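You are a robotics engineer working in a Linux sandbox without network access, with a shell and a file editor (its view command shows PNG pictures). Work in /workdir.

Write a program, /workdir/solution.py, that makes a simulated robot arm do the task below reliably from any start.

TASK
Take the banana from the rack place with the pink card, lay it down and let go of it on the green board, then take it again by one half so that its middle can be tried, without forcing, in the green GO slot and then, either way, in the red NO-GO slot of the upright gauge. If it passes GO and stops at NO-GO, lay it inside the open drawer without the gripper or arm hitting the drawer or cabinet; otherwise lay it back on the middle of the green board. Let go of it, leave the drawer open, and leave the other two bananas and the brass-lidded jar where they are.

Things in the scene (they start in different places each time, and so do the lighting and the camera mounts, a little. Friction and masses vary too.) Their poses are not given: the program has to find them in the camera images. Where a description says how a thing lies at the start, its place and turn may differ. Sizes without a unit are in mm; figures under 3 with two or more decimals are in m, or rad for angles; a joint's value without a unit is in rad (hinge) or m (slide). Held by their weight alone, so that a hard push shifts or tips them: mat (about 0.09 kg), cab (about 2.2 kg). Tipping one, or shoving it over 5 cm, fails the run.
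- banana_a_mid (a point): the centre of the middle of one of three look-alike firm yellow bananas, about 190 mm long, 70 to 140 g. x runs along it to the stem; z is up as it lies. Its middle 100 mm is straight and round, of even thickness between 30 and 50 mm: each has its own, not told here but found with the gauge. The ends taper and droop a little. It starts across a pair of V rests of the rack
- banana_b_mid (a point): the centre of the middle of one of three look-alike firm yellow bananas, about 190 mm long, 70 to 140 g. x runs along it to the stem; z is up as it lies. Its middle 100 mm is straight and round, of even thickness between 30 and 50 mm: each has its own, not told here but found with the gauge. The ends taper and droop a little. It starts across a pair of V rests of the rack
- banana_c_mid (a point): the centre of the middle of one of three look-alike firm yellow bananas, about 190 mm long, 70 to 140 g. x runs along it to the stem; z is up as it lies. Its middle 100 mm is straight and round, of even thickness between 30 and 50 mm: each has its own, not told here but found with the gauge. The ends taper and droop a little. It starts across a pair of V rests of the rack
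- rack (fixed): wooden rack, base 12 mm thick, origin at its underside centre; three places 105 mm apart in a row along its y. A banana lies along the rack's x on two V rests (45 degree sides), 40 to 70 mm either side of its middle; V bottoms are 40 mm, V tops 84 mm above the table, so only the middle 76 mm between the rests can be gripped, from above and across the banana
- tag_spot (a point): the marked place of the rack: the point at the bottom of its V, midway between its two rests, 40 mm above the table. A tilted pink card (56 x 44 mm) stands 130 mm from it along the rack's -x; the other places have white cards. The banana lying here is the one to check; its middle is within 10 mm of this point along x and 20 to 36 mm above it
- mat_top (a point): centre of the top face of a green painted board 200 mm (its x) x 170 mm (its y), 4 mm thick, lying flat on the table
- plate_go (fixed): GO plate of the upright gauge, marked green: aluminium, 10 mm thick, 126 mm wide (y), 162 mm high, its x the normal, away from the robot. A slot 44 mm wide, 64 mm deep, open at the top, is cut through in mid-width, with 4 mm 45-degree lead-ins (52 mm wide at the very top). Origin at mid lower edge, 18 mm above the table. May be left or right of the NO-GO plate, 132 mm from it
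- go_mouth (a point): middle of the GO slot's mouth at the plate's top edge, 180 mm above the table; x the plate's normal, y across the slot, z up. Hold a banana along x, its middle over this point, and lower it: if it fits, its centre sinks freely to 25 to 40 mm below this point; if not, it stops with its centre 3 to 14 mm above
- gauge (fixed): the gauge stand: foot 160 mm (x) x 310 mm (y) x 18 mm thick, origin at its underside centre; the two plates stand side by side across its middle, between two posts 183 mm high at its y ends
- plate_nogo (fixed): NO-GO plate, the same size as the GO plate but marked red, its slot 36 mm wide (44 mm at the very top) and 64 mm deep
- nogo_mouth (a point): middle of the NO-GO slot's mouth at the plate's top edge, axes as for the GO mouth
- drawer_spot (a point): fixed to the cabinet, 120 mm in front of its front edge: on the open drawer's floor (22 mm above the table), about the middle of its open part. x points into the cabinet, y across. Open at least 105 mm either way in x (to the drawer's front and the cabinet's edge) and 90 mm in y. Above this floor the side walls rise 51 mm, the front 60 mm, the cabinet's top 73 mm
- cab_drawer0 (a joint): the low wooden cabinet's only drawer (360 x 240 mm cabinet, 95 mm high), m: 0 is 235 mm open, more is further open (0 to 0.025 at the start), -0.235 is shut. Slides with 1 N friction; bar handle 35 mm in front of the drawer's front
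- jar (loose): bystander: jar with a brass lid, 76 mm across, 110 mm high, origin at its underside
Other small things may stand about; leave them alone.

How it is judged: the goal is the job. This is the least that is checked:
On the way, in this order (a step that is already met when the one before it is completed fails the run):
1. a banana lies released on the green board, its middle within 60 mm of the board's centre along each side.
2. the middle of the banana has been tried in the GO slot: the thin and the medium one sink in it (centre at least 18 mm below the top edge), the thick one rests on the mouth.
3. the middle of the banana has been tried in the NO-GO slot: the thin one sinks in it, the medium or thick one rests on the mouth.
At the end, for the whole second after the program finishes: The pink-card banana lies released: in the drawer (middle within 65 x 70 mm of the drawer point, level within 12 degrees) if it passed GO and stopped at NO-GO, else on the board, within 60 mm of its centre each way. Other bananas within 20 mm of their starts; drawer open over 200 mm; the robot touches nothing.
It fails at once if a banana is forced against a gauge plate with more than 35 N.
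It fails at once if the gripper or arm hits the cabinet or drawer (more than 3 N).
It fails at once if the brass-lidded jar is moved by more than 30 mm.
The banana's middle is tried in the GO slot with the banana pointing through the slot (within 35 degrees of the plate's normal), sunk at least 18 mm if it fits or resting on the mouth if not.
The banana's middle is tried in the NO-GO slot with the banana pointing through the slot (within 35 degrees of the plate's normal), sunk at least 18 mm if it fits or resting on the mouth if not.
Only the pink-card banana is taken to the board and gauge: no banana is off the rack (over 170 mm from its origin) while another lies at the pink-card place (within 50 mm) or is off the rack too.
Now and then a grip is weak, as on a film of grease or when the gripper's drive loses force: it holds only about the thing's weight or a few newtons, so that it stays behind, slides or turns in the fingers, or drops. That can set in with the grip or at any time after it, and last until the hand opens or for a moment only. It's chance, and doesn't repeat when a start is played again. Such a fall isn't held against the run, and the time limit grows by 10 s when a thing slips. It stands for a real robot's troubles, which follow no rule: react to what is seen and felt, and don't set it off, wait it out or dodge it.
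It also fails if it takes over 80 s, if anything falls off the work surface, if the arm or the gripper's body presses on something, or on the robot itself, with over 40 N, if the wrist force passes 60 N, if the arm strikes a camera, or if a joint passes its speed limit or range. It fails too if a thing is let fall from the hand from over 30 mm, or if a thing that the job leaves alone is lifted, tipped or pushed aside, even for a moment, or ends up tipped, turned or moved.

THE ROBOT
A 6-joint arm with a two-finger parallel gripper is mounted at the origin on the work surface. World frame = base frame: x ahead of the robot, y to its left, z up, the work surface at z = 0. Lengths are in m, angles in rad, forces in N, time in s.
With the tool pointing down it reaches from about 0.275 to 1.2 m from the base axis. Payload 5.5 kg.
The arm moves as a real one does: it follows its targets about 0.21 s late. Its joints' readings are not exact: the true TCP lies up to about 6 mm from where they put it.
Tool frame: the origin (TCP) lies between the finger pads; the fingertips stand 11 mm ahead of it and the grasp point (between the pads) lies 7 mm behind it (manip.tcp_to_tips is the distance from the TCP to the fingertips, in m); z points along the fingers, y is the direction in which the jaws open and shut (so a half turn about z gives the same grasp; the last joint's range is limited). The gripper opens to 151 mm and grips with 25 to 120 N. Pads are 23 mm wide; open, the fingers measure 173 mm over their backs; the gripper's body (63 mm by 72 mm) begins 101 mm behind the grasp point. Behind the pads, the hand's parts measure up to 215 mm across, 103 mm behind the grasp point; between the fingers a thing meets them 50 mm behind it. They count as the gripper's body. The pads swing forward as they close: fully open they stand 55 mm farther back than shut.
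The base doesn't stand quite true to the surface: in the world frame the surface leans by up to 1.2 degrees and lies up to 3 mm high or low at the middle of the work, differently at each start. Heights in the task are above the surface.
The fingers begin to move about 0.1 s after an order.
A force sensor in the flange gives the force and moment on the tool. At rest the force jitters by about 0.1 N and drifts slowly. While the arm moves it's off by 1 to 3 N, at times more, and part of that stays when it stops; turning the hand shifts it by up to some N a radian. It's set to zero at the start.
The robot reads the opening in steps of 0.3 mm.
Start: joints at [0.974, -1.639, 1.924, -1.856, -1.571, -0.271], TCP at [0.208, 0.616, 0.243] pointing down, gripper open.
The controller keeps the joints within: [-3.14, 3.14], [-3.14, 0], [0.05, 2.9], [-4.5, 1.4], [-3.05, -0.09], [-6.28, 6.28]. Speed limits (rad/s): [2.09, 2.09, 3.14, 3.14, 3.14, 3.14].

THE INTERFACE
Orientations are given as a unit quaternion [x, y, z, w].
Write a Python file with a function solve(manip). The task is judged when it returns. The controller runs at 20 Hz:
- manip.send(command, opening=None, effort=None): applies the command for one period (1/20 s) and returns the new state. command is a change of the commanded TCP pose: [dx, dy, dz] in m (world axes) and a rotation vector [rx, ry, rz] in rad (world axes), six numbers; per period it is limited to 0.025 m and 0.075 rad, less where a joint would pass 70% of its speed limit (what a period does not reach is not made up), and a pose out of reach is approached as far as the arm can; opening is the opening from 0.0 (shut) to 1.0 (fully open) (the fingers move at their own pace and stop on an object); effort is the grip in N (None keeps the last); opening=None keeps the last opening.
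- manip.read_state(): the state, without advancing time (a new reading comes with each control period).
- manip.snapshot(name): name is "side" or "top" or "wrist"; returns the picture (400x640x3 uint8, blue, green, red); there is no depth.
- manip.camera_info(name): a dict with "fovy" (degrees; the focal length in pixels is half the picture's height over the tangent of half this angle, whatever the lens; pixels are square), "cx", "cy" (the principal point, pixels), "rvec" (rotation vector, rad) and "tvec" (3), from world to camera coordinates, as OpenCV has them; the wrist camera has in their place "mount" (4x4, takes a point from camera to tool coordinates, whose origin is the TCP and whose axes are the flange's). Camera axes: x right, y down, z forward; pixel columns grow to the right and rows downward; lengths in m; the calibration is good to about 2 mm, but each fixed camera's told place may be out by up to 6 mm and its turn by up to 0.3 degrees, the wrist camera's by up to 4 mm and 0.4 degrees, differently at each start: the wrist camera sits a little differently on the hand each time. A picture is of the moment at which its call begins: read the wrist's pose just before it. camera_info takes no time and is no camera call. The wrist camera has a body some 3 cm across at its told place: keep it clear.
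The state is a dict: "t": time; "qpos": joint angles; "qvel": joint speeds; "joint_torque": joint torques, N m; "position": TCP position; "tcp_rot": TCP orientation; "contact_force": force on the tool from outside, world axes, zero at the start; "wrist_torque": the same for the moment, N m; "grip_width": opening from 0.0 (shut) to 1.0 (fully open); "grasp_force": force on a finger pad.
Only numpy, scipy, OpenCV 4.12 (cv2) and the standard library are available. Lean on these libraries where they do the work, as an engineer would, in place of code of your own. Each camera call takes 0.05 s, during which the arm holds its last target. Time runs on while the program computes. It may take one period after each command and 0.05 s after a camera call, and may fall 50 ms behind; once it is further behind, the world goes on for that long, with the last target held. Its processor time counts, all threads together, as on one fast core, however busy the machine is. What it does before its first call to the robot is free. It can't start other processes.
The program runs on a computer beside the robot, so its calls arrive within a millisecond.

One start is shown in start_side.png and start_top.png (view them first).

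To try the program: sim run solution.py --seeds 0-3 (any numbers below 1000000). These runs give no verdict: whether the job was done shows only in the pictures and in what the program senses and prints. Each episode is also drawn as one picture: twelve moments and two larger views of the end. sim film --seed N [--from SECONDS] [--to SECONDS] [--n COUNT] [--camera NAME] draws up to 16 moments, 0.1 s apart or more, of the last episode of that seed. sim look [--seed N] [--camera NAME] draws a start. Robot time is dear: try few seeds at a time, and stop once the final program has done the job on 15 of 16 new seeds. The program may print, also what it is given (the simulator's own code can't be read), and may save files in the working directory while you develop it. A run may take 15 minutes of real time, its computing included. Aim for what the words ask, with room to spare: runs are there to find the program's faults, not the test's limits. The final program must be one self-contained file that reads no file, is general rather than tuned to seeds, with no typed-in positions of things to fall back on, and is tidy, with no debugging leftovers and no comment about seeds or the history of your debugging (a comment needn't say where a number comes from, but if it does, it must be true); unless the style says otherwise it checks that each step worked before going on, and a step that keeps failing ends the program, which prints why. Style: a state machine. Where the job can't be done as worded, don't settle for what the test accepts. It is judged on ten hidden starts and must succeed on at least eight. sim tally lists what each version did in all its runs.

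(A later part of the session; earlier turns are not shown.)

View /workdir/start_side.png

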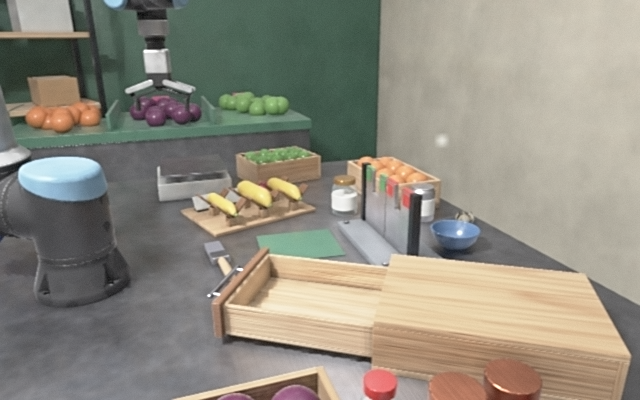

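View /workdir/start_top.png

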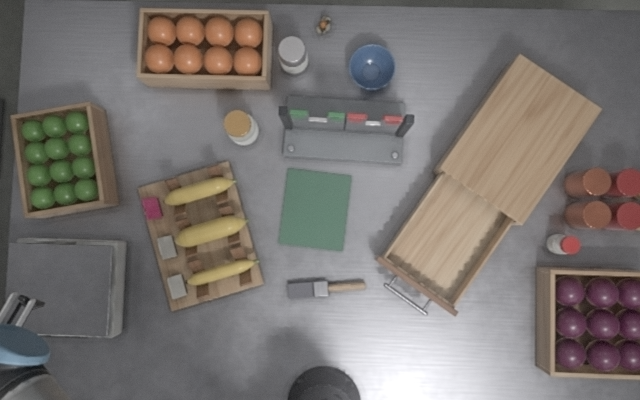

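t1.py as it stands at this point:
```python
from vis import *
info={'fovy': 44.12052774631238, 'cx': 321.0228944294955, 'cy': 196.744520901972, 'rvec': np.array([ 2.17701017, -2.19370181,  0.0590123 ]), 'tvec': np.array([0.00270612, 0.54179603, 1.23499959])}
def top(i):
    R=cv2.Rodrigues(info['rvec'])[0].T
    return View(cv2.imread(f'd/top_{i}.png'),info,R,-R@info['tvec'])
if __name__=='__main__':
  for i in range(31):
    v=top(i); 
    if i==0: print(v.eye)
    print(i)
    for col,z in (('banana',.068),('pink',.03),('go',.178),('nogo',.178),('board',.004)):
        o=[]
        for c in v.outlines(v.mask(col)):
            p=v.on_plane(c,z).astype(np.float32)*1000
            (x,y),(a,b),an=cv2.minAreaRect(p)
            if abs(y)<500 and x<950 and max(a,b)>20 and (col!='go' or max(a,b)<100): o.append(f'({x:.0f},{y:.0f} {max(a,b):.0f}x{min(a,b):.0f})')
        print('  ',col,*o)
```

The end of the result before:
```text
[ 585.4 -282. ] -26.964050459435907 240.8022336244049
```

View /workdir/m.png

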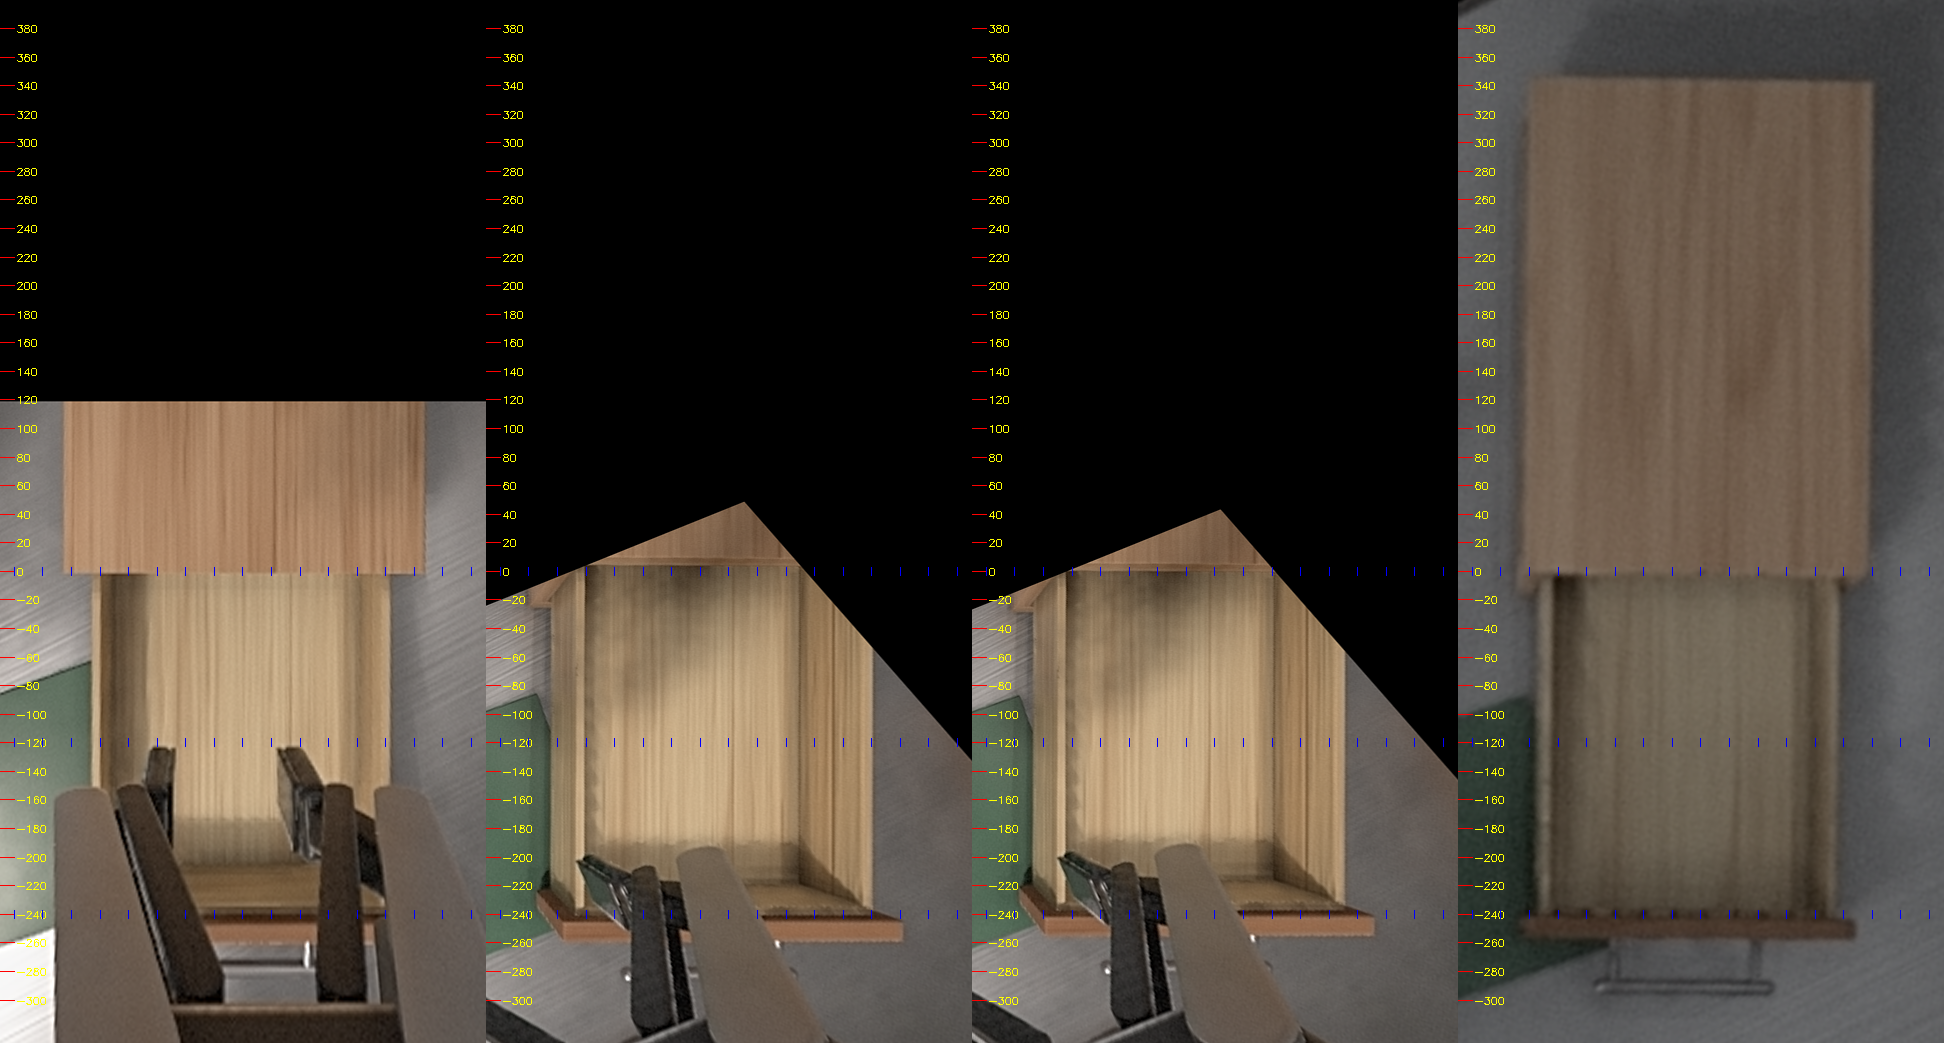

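```bash
cd /workdir; cat > solution.py <<'E'
"""Gauge the pink-card banana and sort it into the drawer or back onto the board.

The overhead camera gives the layout, the wrist camera refines whatever is about to be
touched, and the wrist force ends every lowering. `Job` is the state machine.
Units are m, rad, N and s. The hand always points down; its x axis is the side that
carries the camera, and a held banana lies along that axis.
"""
from collections import Counter, namedtuple
from dataclasses import dataclass

import cv2
import numpy as np
from scipy.optimize import least_squares
from scipy.spatial.transform import Rotation

cv2.setNumThreads(1)

# Robot
PERIOD = 0.05
FULL_OPENING = 0.151
FINGER_LINK = 0.0793        # radius of the arc on which the pads swing
GRIP_FORCE = 70.0
LIGHT_GRIP_FORCE = 25.0
JAW_PLAY = 0.022            # opening beyond the banana's thickness, to take or leave it

# Things
HALF_BANANA = 0.095
RACK_AXIS_HEIGHT = 0.068
CARD_DISTANCE = 0.130
BOARD_HALF = np.array([0.100, 0.085])
BOARD_TOP = 0.004
MOUTH_HEIGHT = 0.180
SLOT_SPACING = 0.132
SLOT_WIDTH = {"GO": 0.044, "NO-GO": 0.036}
LEAD_IN = 0.004
DRAWER_FLOOR = 0.022
CABINET_DEPTH = 0.348       # without the drawer's front

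# Plan
HALF_GRIP = 0.038           # from the fingers to the banana's middle when held by one half
LOOK_HEIGHT = 0.215         # the empty hand clears everything
CARRY_HEIGHT = 0.240        # a level banana clears everything
DANGLE_HEIGHT = 0.345       # a hanging banana clears everything
SINK_DEPTH = 0.031
MIN_CLEARANCE = 0.005
MAX_VISITS = 5

# Hue from and to (degrees), least saturation, least value
COLOURS = {
    "pink": (322, 353, 0.30, 0.10),
    "green": (95, 175, 0.17, 0.06),
    "red": (345, 14, 0.28, 0.10),
    "wood": (8, 62, 0.19, 0.08),
    "brass": (28, 55, 0.28, 0.15),
}


class Failure(Exception):
    """The job can't go on."""


class Slipped(Exception):
    """The banana has moved in the fingers or left them."""


# ---------------------------------------------------------------- geometry

def wrap(angle, period=2 * np.pi):
    return (angle + period / 2) % period - period / 2


def heading(yaw):
    return np.array([np.cos(yaw), np.sin(yaw)])


def turn(yaw):
    c, s = np.cos(yaw), np.sin(yaw)
    return np.array([[c, -s], [s, c]])


def unit(vector):
    return vector / np.linalg.norm(vector)


class Frame(namedtuple("Frame", "xy yaw")):
    """A place and a turn on the table."""

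    def world(self, local):
        return np.asarray(local) @ turn(self.yaw).T + self.xy

    def local(self, world):
        return (np.asarray(world) - self.xy) @ turn(self.yaw)


class Block(namedtuple("Block", "frame x y top")):
    """A box standing on the table: its x and y spans in a frame, and its height."""

    def corners(self, bottom=0.0):
        base = self.frame.world([(x, y) for x in self.x for y in self.y])
        return np.vstack([np.c_[base, np.full(4, z)] for z in (bottom, self.top)])

    def distance(self, points):
        """Signed distance from points (..., 3)."""
        xy = self.frame.local(points[..., :2])
        gaps = (np.abs(xy[..., 0] - np.mean(self.x)) - np.ptp(self.x) / 2,
                np.abs(xy[..., 1] - np.mean(self.y)) - np.ptp(self.y) / 2,
                points[..., 2] - self.top)
        outside = np.sqrt(sum(np.maximum(gap, 0) ** 2 for gap in gaps))
        return outside + np.minimum(np.maximum(np.maximum(gaps[0], gaps[1]), gaps[2]), 0)


@dataclass
class Banana:
    mid: np.ndarray
    yaw: float
    width: float
    length: float
    pitch: float = 0.0      # positive when the end that yaw points to is the lower


# ---------------------------------------------------------------- pictures

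class View:
    """A white-balanced picture and the pose of the camera that took it."""

    def __init__(self, image, info, rot, eye):
        focal = image.shape[0] / 2 / np.tan(np.radians(info["fovy"]) / 2)
        self.lens = np.array([[focal, 0, info["cx"]], [0, focal, info["cy"]], [0, 0, 1]])
        self.rot, self.eye = rot, eye
        self.bgr = cv2.GaussianBlur(image.astype(np.float32) / 255, (0, 0), 0.8)
        sample = self.bgr[::8, ::8].reshape(-1, 3)
        level = sample.mean(axis=1)
        tint = sample / (level[:, None] + 1e-3)
        grey = (np.ptp(tint, axis=1) < 0.15) & (level > 0.15) & (level < 0.9)
        if grey.sum() > 100:
            self.bgr /= np.median(tint[grey], axis=0)
        self.hue, self.sat, self.val = cv2.split(cv2.cvtColor(self.bgr, cv2.COLOR_BGR2HSV))

    def project(self, points):
        pixels = (np.asarray(points) - self.eye) @ self.rot @ self.lens.T
        return pixels[..., :2] / pixels[..., 2:]

    def on_plane(self, pixels, z):
        """Where the pixels' rays meet the level plane at height z."""
        rays = np.c_[pixels, np.ones(len(pixels))] @ np.linalg.inv(self.lens).T @ self.rot.T
        return self.eye[:2] + rays[:, :2] * (z - self.eye[2]) / rays[:, 2:]

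    def rectify(self, channel, frame, xs, ys, z):
        """A channel resampled on a level grid; rows follow xs and columns ys."""
        grid = frame.world(np.dstack(np.meshgrid(xs, ys, indexing="ij")))
        pixels = self.project(np.dstack([grid, np.full(grid.shape[:2], z)]))
        return cv2.remap(channel, pixels.astype(np.float32), None, cv2.INTER_LINEAR)

    def mask(self, colour):
        low, high, sat, val = COLOURS[colour]
        above, below = self.hue > low, self.hue < high
        in_hue = above & below if low < high else above | below
        return (in_hue & (self.sat > sat) & (self.val > val)).astype(np.uint8)

    def banana_mask(self, point, radius):
        """Pixels like the yellowest patch within a radius of a point; wood is a little redder."""
        centre, rim = self.project([point, point + self.rot[:, 0] * radius])
        near = np.zeros(self.hue.shape, np.uint8)
        cv2.circle(near, tuple(np.rint(centre).astype(int)), int(np.linalg.norm(rim - centre)), 1, -1)
        hue, sat = self.hue[near > 0], self.sat[near > 0]
        yellow = (hue > 39) & (hue < 56) & (sat > 0.3)
        if yellow.sum() < 30:
            return np.zeros_like(near)
        peel = yellow & (hue >= np.median(hue[yellow]))
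        peel_hue, peel_sat = np.median(hue[peel]), np.median(sat[peel])
        likeness = (np.minimum(self.hue - peel_hue, 1.5) / 10
                    + np.minimum(self.sat / peel_sat - 1, 0.0) * 1.5)
        mask = ((likeness > -0.65) & (self.hue < 85) & (self.sat > 0.6 * peel_sat) & (self.val > 0.12))
        return cv2.morphologyEx(mask.astype(np.uint8), cv2.MORPH_OPEN, np.ones((3, 3), np.uint8))


def outlines(mask, least=12):
    contours, _ = cv2.findContours(mask, cv2.RETR_EXTERNAL, cv2.CHAIN_APPROX_NONE)
    return [contour[:, 0] for contour in contours if len(contour) >= least]


def patches(view, colour, z):
    """Centre, length and width of each patch of a colour, taken to lie at height z."""
    found = []
    for outline in outlines(view.mask(colour)):
        centre, size, _ = cv2.minAreaRect((view.on_plane(outline, z) * 1000).astype(np.float32))
        found.append((np.array(centre) / 1000, max(size) / 1000, min(size) / 1000))
    return found


def find_bananas(view, mask, z):
    """The banana-shaped patches of a mask, taken to lie at height z."""
    found = []
    for outline in outlines(mask, 60):
        points = view.on_plane(outline, z)
        axis = np.linalg.eigh(np.cov(points.T))[1][:, 1]
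        frame = Frame(points.mean(axis=0), np.arctan2(axis[1], axis[0]))
        along, across = frame.local(points).T
        middle, length = (along.max() + along.min()) / 2, np.ptp(along)
        sides = [(np.abs(along - middle) < 0.27 * length) & (sign * across > 0) for sign in (1, -1)]
        if not 0.12 < length < 0.25 or min(side.sum() for side in sides) < 8:
            continue
        left, right = (np.polyfit(along[side] - middle, across[side], 1) for side in sides)
        slope, offset = (left + right) / 2
        if 0.02 < left[1] - right[1] < 0.066 and np.ptp(across) < 0.075:
            found.append(Banana(np.r_[frame.world([middle, offset]), z], frame.yaw + np.arctan(slope),
                                left[1] - right[1], length))
    return found


def triangulate(sightings):
    """The banana in space, from two (view, banana) sightings taken apart across it."""
    normals = [unit(np.cross(seen.mid - view.eye, np.r_[heading(seen.yaw), 0])) for view, seen in sightings]
    view, seen = sightings[-1]
    axis = unit(np.cross(*normals))
    axis *= np.sign(axis[:2] @ heading(seen.yaw))
    ends = []
    for sign in (1, -1):
        ray = seen.mid + sign * np.r_[heading(seen.yaw), 0] * seen.length / 2 - view.eye
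        ends.append(view.eye + ray * ((sightings[0][0].eye - view.eye) @ normals[0]) / (ray @ normals[0]))
    mid = np.mean(ends, axis=0)
    scale = (view.eye[2] - mid[2]) / (view.eye[2] - seen.mid[2])
    return Banana(mid, np.arctan2(axis[1], axis[0]), seen.width * scale,
                  np.linalg.norm(ends[0] - ends[1]), -np.arcsin(axis[2]))


def find_rack(view):
    """The pink-card banana (pointing away from its card), the other two, and the rack's frame."""
    for card, length, width in patches(view, "pink", 0.03):
        if not (0.035 < length < 0.08 and 0.02 < width < 0.06):
            continue
        mask = view.banana_mask(np.r_[card, RACK_AXIS_HEIGHT], 0.2)
        row = [banana for banana in find_bananas(view, mask, RACK_AXIS_HEIGHT)
               if np.linalg.norm(banana.mid[:2] - card) < 0.29]
        row.sort(key=lambda banana: np.linalg.norm(banana.mid[:2] - card))
        if len(row) != 3:
            continue
        target = row[0]
        along, across = Frame(target.mid[:2], target.yaw).local(card)
        if abs(across) < 0.03 and abs(abs(along) - CARD_DISTANCE) < 0.04:
            target.yaw = wrap(target.yaw + np.pi * (along > 0))
            return target, row[1:], Frame(np.mean([banana.mid[:2] for banana in row], axis=0), target.yaw)
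    return None


def find_gauge(view):
    """The gauge's frame, and the side (+1 left, -1 right) of its GO plate."""
    pairs = []
    for colour in ("green", "red"):
        marks = [centre for centre, length, width in patches(view, colour, MOUTH_HEIGHT)
                 if 0.018 < length < 0.06 and width < 0.032]
        pairs.append([(a, b) for i, a in enumerate(marks) for b in marks[:i]
                      if abs(np.linalg.norm(a - b) - 0.083) < 0.012])
    for green in pairs[0]:
        for red in pairs[1]:
            marks = np.array(green + red)
            across = np.linalg.eigh(np.cov(marks.T))[1][:, 1]
            frame = Frame(marks.mean(axis=0), np.arctan2(-across[0], across[1]))
            if heading(frame.yaw) @ frame.xy < 0:
                frame = Frame(frame.xy, wrap(frame.yaw + np.pi))
            x, y = frame.local(marks).T
            spacing = y[:2].mean() - y[2:].mean()
            if np.abs(x).max() < 0.008 and abs(abs(spacing) - SLOT_SPACING) < 0.015:
                return frame, np.sign(spacing)
    return None


def find_mouths(view, frame, go_side, z):
    """Both slots' mouths and the gauge's frame, from a wrist picture taken over the plates."""
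    greenness = view.bgr[..., 1] - view.bgr[..., 2]
    xs, ys = np.arange(-0.025, 0.025, 0.0005), np.arange(-0.15, 0.15, 0.0005)
    plates = {"GO": (go_side, 1), "NO-GO": (-go_side, -1)}

    strip, marks = view.rectify(greenness, frame, xs, ys, z), []
    for side, sign in plates.values():
        for y in side * np.array([0.036, 0.108]):
            paint = sign * strip[:, np.abs(ys - y) < 0.007].mean(axis=1)
            if paint.max() > 0.04:
                marks.append((y, np.average(xs, weights=np.maximum(paint - paint.max() / 2, 0))))
    if len(marks) < 3:
        return None
    slope, offset = np.polyfit(*np.transpose(marks), 1)
    frame = Frame(frame.world([offset, 0]), frame.yaw - np.arctan(slope))

    profile, centres = view.rectify(greenness, frame, xs[np.abs(xs) < 0.003], ys, z).mean(axis=0), {}
    for name, (side, sign) in plates.items():
        edges = []
        for way in (1, -1):
            reach = np.arange(0, 0.042, 0.0002)
            paint = sign * np.interp(side * SLOT_SPACING / 2 + way * reach, ys, profile)
            edges.append(way * reach[np.argmax(paint > (paint.max() + paint[0]) / 2)])
        if abs(edges[0] - edges[1] - SLOT_WIDTH[name]) > 0.008:
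            return None
        centres[name] = frame.world([0, side * SLOT_SPACING / 2 + np.mean(edges)])

    scale = SLOT_SPACING / np.linalg.norm(centres["GO"] - centres["NO-GO"])
    mouths = {name: view.eye + (np.r_[xy, z] - view.eye) * scale + [0, 0, LEAD_IN / 2]
              for name, xy in centres.items()}
    return mouths, Frame((mouths["GO"][:2] + mouths["NO-GO"][:2]) / 2, frame.yaw)


def find_board(view):
    """The board's frame, from those of its edges that the drawer doesn't cover."""
    def plainness(outline):
        area = cv2.contourArea(outline)
        return area * (area > 0.7 * cv2.contourArea(cv2.convexHull(outline)))

    green = view.mask("green") & (view.hue > 120)
    outline = max(outlines(green, 100), key=plainness, default=None)
    if outline is None:
        return None
    covered = cv2.dilate(view.mask("wood"), np.ones((9, 9), np.uint8))[outline[:, 1], outline[:, 0]] > 0
    points = view.on_plane(outline, BOARD_TOP)

    def misfit(pose):
        gap = (np.abs(Frame(pose[:2], pose[2]).local(points)) - BOARD_HALF).max(axis=1)
        return np.where(covered, np.maximum(gap, 0), gap)

    guesses = []
    for yaw in np.radians(np.arange(-90, 90, 3)):
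        local = points @ turn(yaw)
        low, high = local.min(axis=0) + BOARD_HALF, local.max(axis=0) - BOARD_HALF
        guesses += [np.r_[turn(yaw) @ (x, y), yaw] for x in (low[0], high[0]) for y in (low[1], high[1])]
    guess = min(guesses, key=lambda pose: np.minimum(np.abs(misfit(pose)), 0.012).sum())
    fit = least_squares(misfit, guess, loss="soft_l1", f_scale=0.003, max_nfev=20)
    return Frame(fit.x[:2], fit.x[2]) if np.median(np.abs(fit.fun)) < 0.008 else None


def cabinet_blocks(frame, opening):
    """Carcass, drawer tray and drawer front, in a frame at the middle of the cabinet's front edge."""
    return (Block(frame, (0, CABINET_DEPTH), (-0.12, 0.12), 0.095),
            Block(frame, (-opening, 0), (-0.104, 0.104), 0.073),
            Block(frame, (-opening - 0.012, -opening), (-0.117, 0.117), 0.082))


def find_cabinet(view):
    """The cabinet's frame and the drawer's open length, fitted to their outline."""
    wood = cv2.morphologyEx(view.mask("wood"), cv2.MORPH_OPEN, np.ones((3, 3), np.uint8))
    cores = cv2.morphologyEx(wood, cv2.MORPH_OPEN, cv2.getStructuringElement(cv2.MORPH_ELLIPSE, (45, 45)))
    rows, columns = wood.shape
    best = None
    for core in outlines(cores, 200):
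        points = view.on_plane(core, 0.08)
        centre, size, degrees = cv2.minAreaRect(points.astype(np.float32))
        if max(size) < 0.5:
            continue
        patch = cv2.dilate(cv2.fillPoly(np.zeros_like(wood), [core], 1), np.ones((25, 25), np.uint8))
        outline = max(outlines(wood & patch), key=len)[::4]
        outline = outline[((outline > 1) & (outline < (columns - 2, rows - 2))).all(axis=1)]

        def misfit(pose):
            gaps = []
            for block in cabinet_blocks(Frame(pose[:2], pose[2]), pose[3]):
                corners = view.project(block.corners(0.01))
                hull = corners[cv2.convexHull(corners.astype(np.float32), returnPoints=False)[:, 0]]
                normals = (np.roll(hull, -1, axis=0) - hull) @ turn(np.pi / 2)
                normals /= np.linalg.norm(normals, axis=1, keepdims=True)
                gaps.append((outline @ normals.T - (hull * normals).sum(axis=1)).max(axis=1))
            return np.min(gaps, axis=0)

        for flip in (0, np.pi):
            yaw = wrap(np.radians(degrees) + np.pi / 2 * (size[0] < size[1]) + flip)
            guess = np.r_[centre - 0.045 * heading(yaw), yaw, 0.247]
            fit = least_squares(misfit, guess, loss="cauchy", x_scale=0.01, max_nfev=15)
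            if best is None or fit.cost / len(fit.fun) < best.cost / len(best.fun):
                best = fit
    if best is None or np.median(np.abs(best.fun)) > 1.5 or not 0.21 < best.x[3] < 0.28:
        return None
    return Frame(best.x[:2], best.x[2]), best.x[3]


def find_lids(view):
    """Centres of the round brass lids."""
    return [centre for centre, length, width in patches(view, "brass", 0.11) if 0.05 < width <= length < 0.09]


# ---------------------------------------------------------------- scene and clearance

def pad_swing(opening):
    """How much farther back than shut the pads stand."""
    return FINGER_LINK - np.sqrt(FINGER_LINK ** 2 - (opening / 2) ** 2)


def hand_points(opening):
    """Points on the hand's surface, relative to the TCP, with z up."""
    swing = pad_swing(opening)
    levels = [(-0.011 + swing, 0.012, 0.011), (0.02 + swing, 0.012, 0.013), (0.04 + swing, 0.018, 0.028),
              (0.052 + swing, 0.028, 0.033), (0.08 + swing, 0.028, 0.033)]
    points = [(x, side * (opening / 2 + y), z) for z, half, back in levels
              for x in (-half, 0, half) for y in (0, back) for side in (-1, 1)]
    points += [(x, y, z) for x in (-0.032, 0.032) for y in (-0.036, 0, 0.036) for z in (0.108, 0.16)]
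    return np.array(points)


def banana_points(width):
    """Points on a lying banana's flanks, relative to its middle."""
    stations = [(x, width / 2) for x in np.linspace(-0.07, 0.07, 7)] + [(-HALF_BANANA, 0.006), (HALF_BANANA, 0.006)]
    return np.array([(x, side * y, -width / 4) for x, y in stations for side in (-1, 1)])


class Scene:
    """Where things stand, and how much room they leave."""

    def __init__(self, view):
        found = {"the pink-card banana": find_rack(view), "the gauge": find_gauge(view),
                 "the green board": find_board(view), "the cabinet": find_cabinet(view)}
        missing = [name for name, result in found.items() if result is None]
        if missing:
            raise LookupError("can't find " + " or ".join(missing))
        rack, gauge, self.board, cabinet = found.values()
        self.target, self.others, self.rack = rack
        self.gauge, self.go_side = gauge
        self.cabinet, self.drawer_length = cabinet
        self.lids = find_lids(view)
        self.table = 0.0

    def shift(self, offset):
        """Move the overhead camera's findings to agree with the wrist camera's."""
        for name in ("rack", "gauge", "board", "cabinet"):
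            frame = getattr(self, name)
            setattr(self, name, Frame(frame.xy + offset, frame.yaw))
        self.lids = [lid + offset for lid in self.lids]

    @property
    def drawer(self):
        return Frame(self.cabinet.world([-self.drawer_length / 2, 0]), self.cabinet.yaw)

    def blocks(self):
        carcass, tray, front = cabinet_blocks(self.cabinet, self.drawer_length)
        return [carcass, front, tray._replace(y=(-0.104, -0.096)), tray._replace(y=(0.096, 0.104)),
                Block(self.cabinet, (front.x[0] - 0.042, front.x[0]), (-0.064, 0.064), 0.06),
                Block(self.gauge, (-0.01, 0.01), (-0.155, 0.155), 0.183),
                *(Block(Frame(lid, 0.0), (-0.038, 0.038), (-0.038, 0.038), 0.11) for lid in self.lids),
                *(Block(Frame(other.mid[:2], other.yaw), (-HALF_BANANA, HALF_BANANA), (-0.025, 0.025), 0.1)
                  for other in self.others),
                *(Block(self.rack, span, (-0.15, 0.15), 0.084) for span in ((-0.07, -0.04), (0.04, 0.07)))]

    def clearance(self, points, places, yaw, z):
        """Least distance to anything of a body's points, put at each of the places (n, 2)."""
        cloud = np.empty((len(places), len(points), 3))
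        cloud[..., :2] = places[:, None] + points[:, :2] @ turn(yaw).T
        cloud[..., 2] = points[:, 2] + z - self.table
        hub = np.r_[places.mean(axis=0), 0]
        span = np.linalg.norm(cloud[..., :2] - hub[:2], axis=-1).max() + 0.04
        near = [block.distance(cloud).min(axis=1) for block in self.blocks() if block.distance(hub) < span]
        return np.min(near + [np.full(len(places), 0.04)], axis=0)

    def lay_spot(self, area, floor, slack, yaws, width, grips):
        """The place and turn in an area that best combine being central with room for hand and banana.

        `grips` are the distances from the fingers to the banana's middle that must have room.
        """
        hand = hand_points(width + JAW_PLAY) + [0, 0, tcp_above_axis(width)]
        body = np.vstack([banana_points(width)] + [hand - [grip, 0, 0] for grip in set(grips)])
        steps = np.linspace(-slack, slack, 7)
        offsets = np.array([(x, y) for x in steps for y in steps])
        places, options = area.world(offsets), []
        for yaw in yaws:
            room = self.clearance(body, places, area.yaw + yaw, self.table + floor + width / 2)
            merit = np.minimum(room, 0.025) - 0.2 * np.linalg.norm(offsets, axis=1) - 0.008 * abs(yaw)
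            merit -= room < MIN_CLEARANCE
            i = np.argmax(merit)
            options.append((merit[i], room[i], Frame(places[i], area.yaw + yaw)))
        _, room, spot = max(options, key=lambda option: option[0])
        if room < MIN_CLEARANCE:
            raise Failure("there is no room to lay the banana down without hitting something")
        return spot


def tcp_above_axis(width):
    """TCP height over a banana's axis that puts the fingertips past the axis but above its underside."""
    return 0.011 - pad_swing(width) - (0.005 + 0.19 * width)


# ---------------------------------------------------------------- arm

class Arm:
    """Cartesian moves of the downward-pointing hand, its jaws and the cameras."""

    def __init__(self, manip):
        self.manip = manip
        self.state = manip.read_state()
        self.target = np.array(self.state["position"])
        self.rot = Rotation.from_quat(self.state["tcp_rot"])
        self.yaw = self.measured_yaw()
        self.home = (self.target.copy(), self.yaw)
        self.mount_shift = 0.0      # correction to the wrist camera's told place along the jaws
        self.held_width = None      # while set, the jaws closing further raises Slipped

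    @property
    def position(self):
        return np.array(self.state["position"])

    @property
    def force(self):
        return np.array(self.state["contact_force"])

    @property
    def opening(self):
        return self.state["grip_width"] * FULL_OPENING

    @property
    def frame(self):
        return Frame(self.position[:2], self.yaw)

    def measured_yaw(self):
        x, y, _ = Rotation.from_quat(self.state["tcp_rot"]).apply([1, 0, 0])
        return np.arctan2(y, x)

    def step(self, target=None, yaw=None, **jaws):
        """Command one period."""
        target = self.target if target is None else np.array(target)
        self.yaw = self.yaw if yaw is None else yaw
        rot = Rotation.from_euler("xz", [np.pi, self.yaw])
        self.state = self.manip.send(np.r_[target - self.target, (rot * self.rot.inv()).as_rotvec()], **jaws)
        self.target, self.rot = target, rot
        if self.held_width is not None and self.opening < self.held_width - 0.004:
            self.held_width = None
            raise Slipped("the jaws have closed further")

    def wait(self, periods):
        """Hold still; returns the mean force."""
        forces = []
        for _ in range(periods):
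            self.step()
            forces.append(self.force)
        return np.mean(forces, axis=0)

    def move(self, goal, yaw=None, speed=0.42, guard=None):
        """Go in a straight line. With a guard, stop and return False if the force changes by more."""
        start, start_yaw, start_force = self.target, self.yaw, self.force
        shift, twist = np.array(goal) - start, 0.0 if yaw is None else yaw - self.yaw
        length = np.linalg.norm(shift)
        cruise = max(length / speed, abs(twist) / 1.1, PERIOD)
        ramp = min(cruise, max(length / 1.3, abs(twist) / 4.0) / cruise)
        rates = np.convolve(*(np.ones(max(int(np.ceil(span / PERIOD)), 1)) for span in (cruise, ramp)))
        for share in np.cumsum(rates) / rates.sum():
            self.step(start + share * shift, start_yaw + share * twist)
            if guard is not None and np.linalg.norm(self.force - start_force) > guard:
                self.back_off()
                return False
        return True

    def back_off(self):
        """Take back the part of the command that the arm hasn't followed yet."""
        lead = self.position - self.target
        self.step(self.target + lead * min(1.0, 0.02 / (np.linalg.norm(lead) + 1e-9)))

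    def rise(self, z, speed=0.3):
        if self.target[2] < z:
            self.move(np.r_[self.target[:2], z], speed=speed)

    def settle(self, tolerance=0.0008):
        """Wait for the arm to arrive, making up for anything that its speed limits cut off."""
        for _ in range(3):
            for _ in range(16):
                if (np.linalg.norm(self.position - self.target) < tolerance
                        and abs(wrap(self.measured_yaw() - self.yaw)) < 5 * tolerance):
                    return
                self.step()
            goal, yaw = self.target, self.yaw
            self.target, self.rot = self.position, Rotation.from_quat(self.state["tcp_rot"])
            self.yaw += wrap(self.measured_yaw() - self.yaw)
            self.move(goal, yaw, speed=0.1)
        raise Failure("the arm doesn't reach its target")

    def set_jaws(self, opening, effort=None, wait=True):
        self.held_width = None
        self.step(opening=opening / FULL_OPENING, effort=effort)
        recent = [self.opening]
        while wait and len(recent) < 40 and (len(recent) < 6 or np.ptp(recent[-3:]) > 0.0004):
            self.step()
            recent.append(self.opening)

    def touch_down(self, lowest, speed=0.012, force=2.5):
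        """Sink until something pushes back; False if nothing has by height `lowest`."""
        zero = self.wait(2)[2]
        while self.position[2] > lowest:
            self.step(self.target - [0, 0, speed * PERIOD])
            if self.force[2] - zero > force:
                self.back_off()
                return True
        return False

    def look(self, name="wrist"):
        self.state = self.manip.read_state()
        info = self.manip.camera_info(name)
        if name == "wrist":
            tool, mount = Rotation.from_quat(self.state["tcp_rot"]).as_matrix(), np.array(info["mount"])
            rot, eye = tool @ mount[:3, :3], self.position + tool @ (mount[:3, 3] + [0, self.mount_shift, 0])
        else:
            rot = Rotation.from_rotvec(np.ravel(info["rvec"])).as_matrix().T
            eye = -rot @ np.ravel(info["tvec"])
        return View(self.manip.snapshot(name), info, rot, eye)


# ---------------------------------------------------------------- the job

Outline = namedtuple("Outline", "reach side girth")


@dataclass
class Hold:
    """How the banana sits in the hand."""
    grip: float             # its middle lies this far ahead of the fingers
    drop: float             # its axis lies this far below the TCP
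    pitch: float = 0.0
    outline: Outline = None


class Job:
    """The state machine. Each state is a method that returns the next one, or None at the end."""

    def __init__(self, manip):
        self.arm = Arm(manip)
        self.scene = None
        self.banana = None          # where it was last seen lying
        self.width = None           # the jaws' reading on it
        self.hold = None
        self.laid_on_board = False
        self.mouths = None
        self.sinks = {}             # slot name -> verdict of the trial

    def run(self):
        state, visits = self.survey, Counter()
        while state is not None:
            name = state.__name__
            visits[name] += 1
            if visits[name] > MAX_VISITS:
                raise Failure(f"step '{name}' keeps failing")
            self.say(name)
            try:
                state = state()
            except Slipped as slip:
                self.say(f"slip: {slip}")
                state = self.recover

    def say(self, text):
        print(f"{self.arm.state['t']:5.1f} s  {text}")

    @property
    def gauged(self):
        return len(self.sinks) == len(SLOT_WIDTH)

    @property
    def for_drawer(self):
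        return self.gauged and self.sinks["GO"] and not self.sinks["NO-GO"]

    # States

    def survey(self):
        """Find everything from above."""
        try:
            self.scene = Scene(self.arm.look("top"))
        except LookupError as error:
            self.say(error)
            return self.survey
        self.banana = self.scene.target
        self.arm.set_jaws(0.075, wait=False)
        return self.locate

    def locate(self):
        """Measure the lying banana with the wrist camera, and decide what it needs."""
        seen = self.measure(self.banana)
        if seen is None:
            return self.search
        if self.width is None and self.banana is self.scene.target:
            self.scene.shift(seen.mid[:2] - self.banana.mid[:2])
            self.scene.table = seen.mid[2] - 0.040 - seen.width / np.sqrt(2)
        self.banana = seen
        if not self.laid_on_board:
            self.laid_on_board = self.lies_in(self.scene.board, BOARD_TOP)
        if self.gauged and (self.lies_in(self.scene.drawer, DRAWER_FLOOR) if self.for_drawer
                            else self.lies_in(self.scene.board, BOARD_TOP)):
            self.say("done: the banana lies " + ("in the drawer" if self.for_drawer else "on the board"))
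            return None
        return self.pick

    def pick(self):
        """Take the banana: by its middle until it has lain on the board, then by one half."""
        arm, banana = self.arm, self.banana
        width = self.width or banana.width
        grip, yaw = self.choose_grip(width)
        slope = np.tan(banana.pitch) * np.cos(yaw - banana.yaw) * (abs(banana.pitch) > 0.15)
        drop = tcp_above_axis(width)
        goal = np.r_[banana.mid[:2] - grip * heading(yaw), banana.mid[2] + grip * slope + drop]

        arm.set_jaws(width + JAW_PLAY, GRIP_FORCE, wait=False)
        arm.move(np.r_[goal[:2], arm.target[2]], yaw)
        arm.settle(0.01)
        arm.move(goal + [0, 0, 0.04], speed=0.3)
        arm.settle(0.004)
        if not arm.move(goal, speed=0.06, guard=8.0):
            self.say("the fingers met something")
            arm.rise(LOOK_HEIGHT)
            return self.locate
        arm.settle(0.001)
        arm.set_jaws(0.0, GRIP_FORCE)
        self.hold = Hold(grip, drop, np.arctan(slope))
        outline = self.held_outline()
        if outline is None or not 0.025 < arm.opening < 0.055 or abs(arm.opening - width) > 0.007:
            self.say("the grasp missed")
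            self.let_go(width)
            return self.locate

        self.width = arm.held_width = arm.opening
        self.hold.outline = outline
        arm.mount_shift += outline.side
        arm.move(goal + [0, 0, 0.02], speed=0.08)
        arm.settle(0.004)
        if not self.hold_is_firm():
            self.say("slip: the banana didn't follow the hand")
            arm.held_width = None
            arm.move(goal + [0, 0, 0.003], speed=0.04, guard=10.0)
            self.let_go(width)
            return self.locate
        arm.rise(CARRY_HEIGHT)
        if not self.laid_on_board or self.hold.pitch != 0 or (grip != HALF_GRIP and not self.gauged):
            return self.lay_on_board
        return self.deliver if self.gauged else self.sight_gauge

    def lay_on_board(self):
        """Lay the banana on the board, where it can be taken again by one half."""
        grips = [self.hold.grip] if self.gauged and not self.for_drawer else [self.hold.grip, HALF_GRIP]
        spot = self.scene.lay_spot(self.scene.board, BOARD_TOP, 0.045, np.radians(np.arange(-90, 91, 15)),
                                   self.width, grips)
        self.lay(spot, BOARD_TOP)
        return self.locate

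    def sight_gauge(self):
        """Measure both slots with the wrist camera straight above the plates."""
        arm, scene = self.arm, self.scene
        camera_ahead = arm.manip.camera_info("wrist")["mount"][0][3]
        arm.move(np.r_[scene.gauge.world([-camera_ahead, 0]), CARRY_HEIGHT], scene.gauge.yaw)
        arm.settle()
        self.check_hold()
        found = find_mouths(arm.look(), scene.gauge, scene.go_side, scene.table + MOUTH_HEIGHT)
        if found is None:
            self.say("can't make out the slots")
            return self.sight_gauge
        self.mouths, gauge = found
        scene.shift((gauge.xy - scene.gauge.xy) / 2)
        scene.gauge = gauge
        return self.try_nogo if "GO" in self.sinks else self.try_go

    def try_go(self):
        return self.try_nogo if self.try_slot("GO") else self.sight_gauge

    def try_nogo(self):
        return self.deliver if self.try_slot("NO-GO") else self.sight_gauge

    def deliver(self):
        """Lay the gauged banana where it belongs."""
        if not self.for_drawer:
            return self.lay_on_board
        spot = self.scene.lay_spot(self.scene.drawer, DRAWER_FLOOR, 0.012, np.radians(np.arange(-30, 31, 10)),
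                                   self.width, [self.hold.grip])
        self.lay(spot, DRAWER_FLOOR)
        return self.locate

    def recover(self):
        """After a slip: lay the banana on the board for a new grip, or look for it if it fell."""
        arm = self.arm
        arm.wait(6)
        if arm.opening < 0.015:
            arm.set_jaws(0.0, wait=False)
            arm.rise(LOOK_HEIGHT)
            return self.search
        arm.held_width = arm.opening
        arm.rise(DANGLE_HEIGHT, speed=0.15)
        self.hold.outline = None
        return self.lay_on_board

    def search(self):
        """Look for the banana from above, with the arm out of the way if need be."""
        arm, scene = self.arm, self.scene
        self.hold = None
        arm.set_jaws(0.075, wait=False)
        for clear_view in (False, True):
            if clear_view:
                arm.rise(CARRY_HEIGHT)
                arm.move(arm.home[0])
                arm.settle(0.02)
            view = arm.look("top")
            mask = view.banana_mask(np.r_[scene.rack.xy, RACK_AXIS_HEIGHT], 0.18)
            for banana in find_bananas(view, mask, scene.table + 0.03):
                if all(np.linalg.norm(banana.mid[:2] - other.mid[:2]) > 0.045 for other in scene.others):
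                    banana.yaw = wrap(banana.yaw, np.pi)
                    self.banana = banana
                    return self.locate
        self.say("can't see the banana")
        return self.search

    # Seeing

    def measure(self, guess):
        """Triangulate the banana from two wrist pictures; the hand ends above it."""
        arm = self.arm
        frame = Frame(guess.mid[:2], guess.yaw)
        side = frame.local(arm.target[:2])[1]
        stations = (0.0, 0.12 * np.sign(frame.local([0, 0])[1])) if abs(side) < 0.03 else (0.12 * np.sign(side), 0.0)
        sightings = []
        arm.rise(LOOK_HEIGHT)
        for y in stations:
            arm.move(np.r_[frame.world([-0.055, y]), LOOK_HEIGHT], guess.yaw)
            arm.settle(0.002)
            view = arm.look()
            found = find_bananas(view, view.banana_mask(guess.mid, 0.05), guess.mid[2])
            seen = min(found, key=lambda banana: np.linalg.norm(banana.mid - guess.mid), default=None)
            if seen is None or np.linalg.norm(seen.mid - guess.mid) > 0.07:
                return None
            seen.yaw = guess.yaw + wrap(seen.yaw - guess.yaw, np.pi)
            sightings.append((view, seen))
        banana = triangulate(sightings[::-1] if stations[0] == 0 else sightings)
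        banana.yaw = guess.yaw + wrap(banana.yaw - guess.yaw)
        return banana if 0.16 < banana.length < 0.215 else None

    def lies_in(self, area, floor):
        """Whether the banana lies flat on a floor, well within the allowed distance of its middle."""
        banana = self.banana
        return bool(np.abs(area.local(banana.mid[:2])).max() < 0.055 and abs(banana.pitch) < 0.17
                    and abs(banana.mid[2] - banana.width / 2 - self.scene.table - floor) < 0.02)

    def held_outline(self):
        """How far the held banana seems to reach ahead, its offset to the left and its girth."""
        view, frame = self.arm.look(), self.arm.frame
        z = self.arm.position[2] - self.hold.drop
        root = np.r_[frame.world([0.018, 0]), z]
        pixel = tuple(view.project(root))
        for outline in outlines(view.banana_mask(root, 0.008), 40):
            if cv2.pointPolygonTest(outline, pixel, True) > -3:
                x, y = frame.local(view.on_plane(outline, z)).T
                reach = x[np.abs(y) < 0.03].max()
                sides = [np.median(y[keep]) for sign in (1, -1)
                         if (keep := (np.abs(x - 0.03 - self.hold.grip) < 0.015) & (sign * y > 0)).any()]
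                return Outline(reach, np.mean(sides), np.ptp(sides)) if len(sides) == 2 else Outline(reach, 0, 0)
        return None

    def hold_is_firm(self):
        now, then = self.held_outline(), self.hold.outline
        return now is not None and abs(now.reach - then.reach) < 0.007 and abs(now.girth / then.girth - 1) < 0.07

    def check_hold(self):
        if not self.hold_is_firm():
            raise Slipped("the banana has moved in the fingers")

    def held_pitch(self):
        """How far the banana has swung down about the fingers, judged by where its tip shows."""
        outline = self.held_outline()
        if outline is None:
            return np.pi / 2
        mount = self.arm.manip.camera_info("wrist")["mount"]
        ahead, above = mount[0][3], self.hold.drop - mount[2][3]
        lever, pitches = self.hold.grip + HALF_BANANA, np.radians(np.arange(0, 91))
        reaches = ahead + (lever * np.cos(pitches) - ahead) * above / (above + lever * np.sin(pitches))
        return pitches[np.argmin(np.abs(reaches - outline.reach))]

    # Handling

    def choose_grip(self, width):
        """The distance from fingers to middle and the hand's turn: the most useful pair that has room."""
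        banana = self.banana
        on_rack = np.all(np.abs(self.scene.rack.local(banana.mid[:2])) < (0.03, 0.13))
        if on_rack and abs(wrap(banana.yaw - self.scene.rack.yaw, np.pi)) < 0.2:
            return 0.0, banana.yaw
        grips = [0.0, 0.02, HALF_GRIP, 0.055]
        if self.laid_on_board and abs(banana.pitch) < 0.15:
            grips.insert(0, HALF_GRIP)
        hand = hand_points(width + JAW_PLAY)
        for grip in grips:
            for yaw in (banana.yaw, banana.yaw - np.copysign(np.pi, banana.yaw)):
                z = banana.mid[2] + grip * np.tan(banana.pitch) * np.cos(yaw - banana.yaw) + tcp_above_axis(width)
                place = banana.mid[:2] - grip * heading(yaw)
                if self.scene.clearance(hand, place[None], yaw, z)[0] > 0.6 * MIN_CLEARANCE:
                    return grip, yaw
        raise Failure("the banana lies where the hand has no room to take it")

    def let_go(self, width):
        self.arm.set_jaws(width + JAW_PLAY)
        self.hold = None
        self.arm.rise(self.arm.target[2] + 0.03, speed=0.1)
        self.arm.rise(LOOK_HEIGHT)

    def lay(self, spot, floor):
        """Lower the banana onto a floor until it is felt to rest there, and let go."""
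        arm, hold = self.arm, self.hold
        resting = self.scene.table + floor + self.width / 2 + hold.drop
        arm.move(np.r_[spot.world([-hold.grip, 0]), arm.target[2]], spot.yaw)
        arm.settle(0.005)
        if hold.outline is None or hold.pitch != 0:
            self.lay_askew(spot, resting)
        else:
            self.check_hold()
            arm.move(np.r_[arm.target[:2], resting + 0.05], speed=0.3)
            arm.settle(0.005)
            self.check_hold()
            arm.move(np.r_[arm.target[:2], resting + 0.012], speed=0.07, guard=6.0)
            arm.settle(0.002)
            if not arm.touch_down(resting - 0.016):
                raise Slipped("the banana wasn't felt to touch down")
            if arm.position[2] > resting + 0.018:
                raise Slipped("the banana touched down too early")
            self.scene.table += arm.position[2] - resting
        self.banana = Banana(np.r_[spot.xy, self.scene.table + floor + self.width / 2], spot.yaw,
                             self.width, 2 * HALF_BANANA)
        self.let_go(self.width)

    def lay_askew(self, spot, resting):
        """Stand the low end of a tilted banana on the floor, and let it pivot level in a light grip."""
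        arm, hold = self.arm, self.hold
        lever = hold.grip + HALF_BANANA
        pitch = hold.pitch if hold.outline is not None else self.held_pitch()
        way = np.sign(pitch)
        pitch = abs(pitch)

        def over_tip(angle):
            return spot.world([way * lever * (1 - np.cos(angle)) - hold.grip, 0])

        self.say(f"the banana hangs {np.degrees(pitch):.0f} degrees off level")
        arm.move(np.r_[over_tip(pitch), arm.target[2]])
        arm.move(np.r_[arm.target[:2], resting + lever * np.sin(pitch) + 0.025], speed=0.15, guard=6.0)
        arm.settle(0.003)
        zero = arm.wait(2)[2]
        arm.step(effort=LIGHT_GRIP_FORCE)
        for _ in range(200):
            excess, push = arm.target[2] - resting, arm.force[2] - zero
            if excess < 0.008 and (push > 2.5 or excess < -0.006):
                arm.back_off()
                return
            sink = np.clip(0.0025 - 0.0004 * push, -0.001, 0.0008 if excess < 0.02 else 0.002)
            lean = np.arcsin(np.clip(excess / lever, 0, 1))
            if push > 1.5 or lean < pitch:
                pitch = max(pitch - 0.03, 0.0 if push > 4 else min(lean, pitch))
            arm.step(np.r_[over_tip(pitch), arm.target[2] - sink])
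        raise Failure("the tilted banana won't lie down")

    def try_slot(self, name):
        """Try the banana's middle in a slot and note whether it sinks; False if the trial is in doubt."""
        arm, gauge = self.arm, self.scene.gauge
        mouth, slot = self.mouths[name], SLOT_WIDTH[name]
        level = mouth[2] + self.hold.drop       # TCP height with the banana's centre at the top edge
        outline = self.held_outline()
        if outline is None:
            raise Slipped("the banana is out of sight")
        xy = mouth[:2] - turn(gauge.yaw) @ (self.hold.grip, outline.side)
        first_touch = np.sqrt(max((self.width / 2) ** 2 - (slot / 2 - 0.0025) ** 2, 0)) - LEAD_IN

        arm.move(np.r_[xy, level + 0.05], gauge.yaw)
        arm.settle(0.003)
        self.check_hold()
        arm.move(np.r_[xy, level + first_touch + 0.006], speed=0.05, guard=5.0)
        arm.settle(0.0006)
        sunk = self.feel_into_slot(level)
        height = arm.position[2] - level
        self.check_hold()
        arm.move(np.r_[arm.target[:2], level + 0.05], speed=0.12)
        self.say(f"{name}: {'sinks' if sunk else 'stops'}, centre {height * 1000:+.0f} mm from the top edge")
        if abs(self.width - slot) > 0.002 and sunk != (self.width < slot):
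            self.say("that disagrees with the jaws' reading")
            return False
        self.sinks[name] = sunk
        return True

    def feel_into_slot(self, level):
        """Lower the banana, yielding sideways to the lead-ins; True if it sinks, False if it comes to rest."""
        arm = self.arm
        across = np.r_[heading(arm.yaw + np.pi / 2), 0]
        zero, touching, resting_at = arm.wait(3), False, []
        checked_at = arm.position[2]
        for _ in range(240):
            force = arm.force - zero
            push, side = force[2], force @ across
            depth = level - arm.target[2]
            if depth >= SINK_DEPTH:
                arm.wait(8)
                return True
            if not touching and push > 1.8:
                touching = True
                arm.back_off()
                continue
            touching = touching and (push > 0.8 or depth < 0.006)
            resting_at = resting_at + [arm.position[2]] if push > 2.0 and abs(side) < 0.5 * push else []
            if len(resting_at) >= 14 and resting_at[-14] - resting_at[-1] < 0.0004:
                return False
            if touching:
                sink = np.clip(0.00004 * (4.0 - push), -0.0005, 0.0003)
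            else:
                sink = PERIOD * (0.006 if depth < 0.007 else 0.025)
            dodge = np.clip(0.00004 * (side - np.clip(side, -0.8, 0.8)), -0.0003, 0.0003)
            arm.step(arm.target + dodge * across - [0, 0, sink])
            if checked_at - arm.position[2] > 0.012:
                checked_at = arm.position[2]
                self.check_hold()
        raise Slipped("the banana neither sinks nor rests")


def solve(manip):
    try:
        Job(manip).run()
    except Failure as failure:
        print(f"Stopped: {failure}")
E
cat > t5.py <<'E'
import time,sys
from solution import *
info={'fovy': 44.12052774631238, 'cx': 321.0228944294955, 'cy': 196.744520901972, 'rvec': np.array([ 2.17701017, -2.19370181,  0.0590123 ]), 'tvec': np.array([0.00270612, 0.54179603, 1.23499959])}
R=cv2.Rodrigues(info['rvec'])[0].T
def draw(im,v,sc,spot=None,w=.048):
    def poly(xy,z,c): cv2.polylines(im,[np.rint(v.project(np.c_[xy,np.full(len(xy),z)])*8).astype(np.int32)],True,c,1,cv2.LINE_AA,3)
    for b in sc.blocks(): poly(b.corners()[[4,5,7,6],:2],b.top+sc.table,(255,0,0))
    poly(sc.board.world(BOARD_HALF*[[1,1],[1,-1],[-1,-1],[-1,1]]),.004+sc.table,(0,255,255))
    t=sc.target; poly([t.mid[:2],t.mid[:2]+.1*heading(t.yaw)],.068,(0,0,255))
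    if spot: poly(spot.world(np.array([.095,w/2])*[[1,1],[1,-1],[-1,-1],[-1,1]]),.02,(0,0,255))
if __name__=='__main__':
  O=[]
  for i in range(31):
    im=cv2.imread(f'd/top_{i}.png'); t=time.process_time(); v=View(im,info,R,-R@info['tvec']); spot=None
    try:
        sc=Scene(v); t1=time.process_time()
        try: spot=sc.lay_spot(sc.board,BOARD_TOP,.045,np.radians(np.arange(-90,91,15)),.048,[0,HALF_GRIP])
        except Failure as e: print(e)
        t2=time.process_time()
        d=sc.lay_spot(sc.drawer, DRAWER_FLOOR, 0.012, np.radians(np.arange(-30, 31, 10)),.04,[HALF_GRIP])
        print(i,round(t1-t,2),round(t2-t1,2),sc.go_side,round(sc.drawer_length,3),len(sc.lids),spot and ((sc.board.local(spot.xy)*1e3).round(),np.degrees(spot.yaw-sc.board.yaw).round()),(sc.drawer.local(d.xy)*1e3).round(),np.degrees(d.yaw-sc.drawer.yaw).round())
        draw(im,v,sc,spot)
    except LookupError as e: print(i,e)
    O.append(im[:340,120:600])
  cv2.imwrite('m.png',np.vstack([np.hstack(O[i:i+4]) for i in (0,4,8,12)]));O.append(O[0])
  cv2.imwrite('m2.png',np.vstack([np.hstack(O[i:i+4]) for i in (16,20,24,28)]))
E
python3 t5.py
```

```text
0 0.11 0.04 1.0 0.24 1 (array([30., 45.]), np.float64(-30.0)) [0. 0.] 0.0
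1 0.12 0.03 -1.0 0.229 1 (array([0., 0.]), np.float64(15.0)) [0. 0.] -20.0
2 0.1 0.03 -1.0 0.231 1 (array([-45.,  45.]), np.float64(15.0)) [0. 0.] -20.0
3 0.11 0.03 -1.0 0.245 1 (array([0., 0.]), np.float64(0.0)) [0. 0.] 0.0
4 can't find the cabinet
5 0.1 0.03 -1.0 0.237 1 (array([0., 0.]), np.float64(0.0)) [0. 0.] 0.0
6 0.1 0.03 -1.0 0.234 1 (array([-15.,  15.]), np.float64(15.0)) [0. 0.] 0.0
7 0.12 0.03 -1.0 0.237 1 (array([-15., -15.]), np.float64(-45.0)) [0. 0.] 0.0
8 0.12 0.03 1.0 0.233 1 (array([0., 0.]), np.float64(0.0)) [0. 0.] 0.0
9 can't find the cabinet
10 0.11 0.04 1.0 0.241 1 (array([-45.,  30.]), np.float64(0.0)) [0. 0.] 0.0
11 0.14 0.03 1.0 0.234 1 (array([-30.,  15.]), np.float64(0.0)) [0. 0.] 0.0
Traceback (most recent call last):
  File "/workdir/t5.py", line 20, in <module>
    d=sc.lay_spot(sc.drawer, DRAWER_FLOOR, 0.012, np.radians(np.arange(-30, 31, 10)),.04,[HALF_GRIP])
  File "/workdir/solution.py", line 466, in lay_spot
    raise Failure("there is no room to lay the banana down without hitting something")
solution.Failure: there is no room to lay the banana down without hitting something
```

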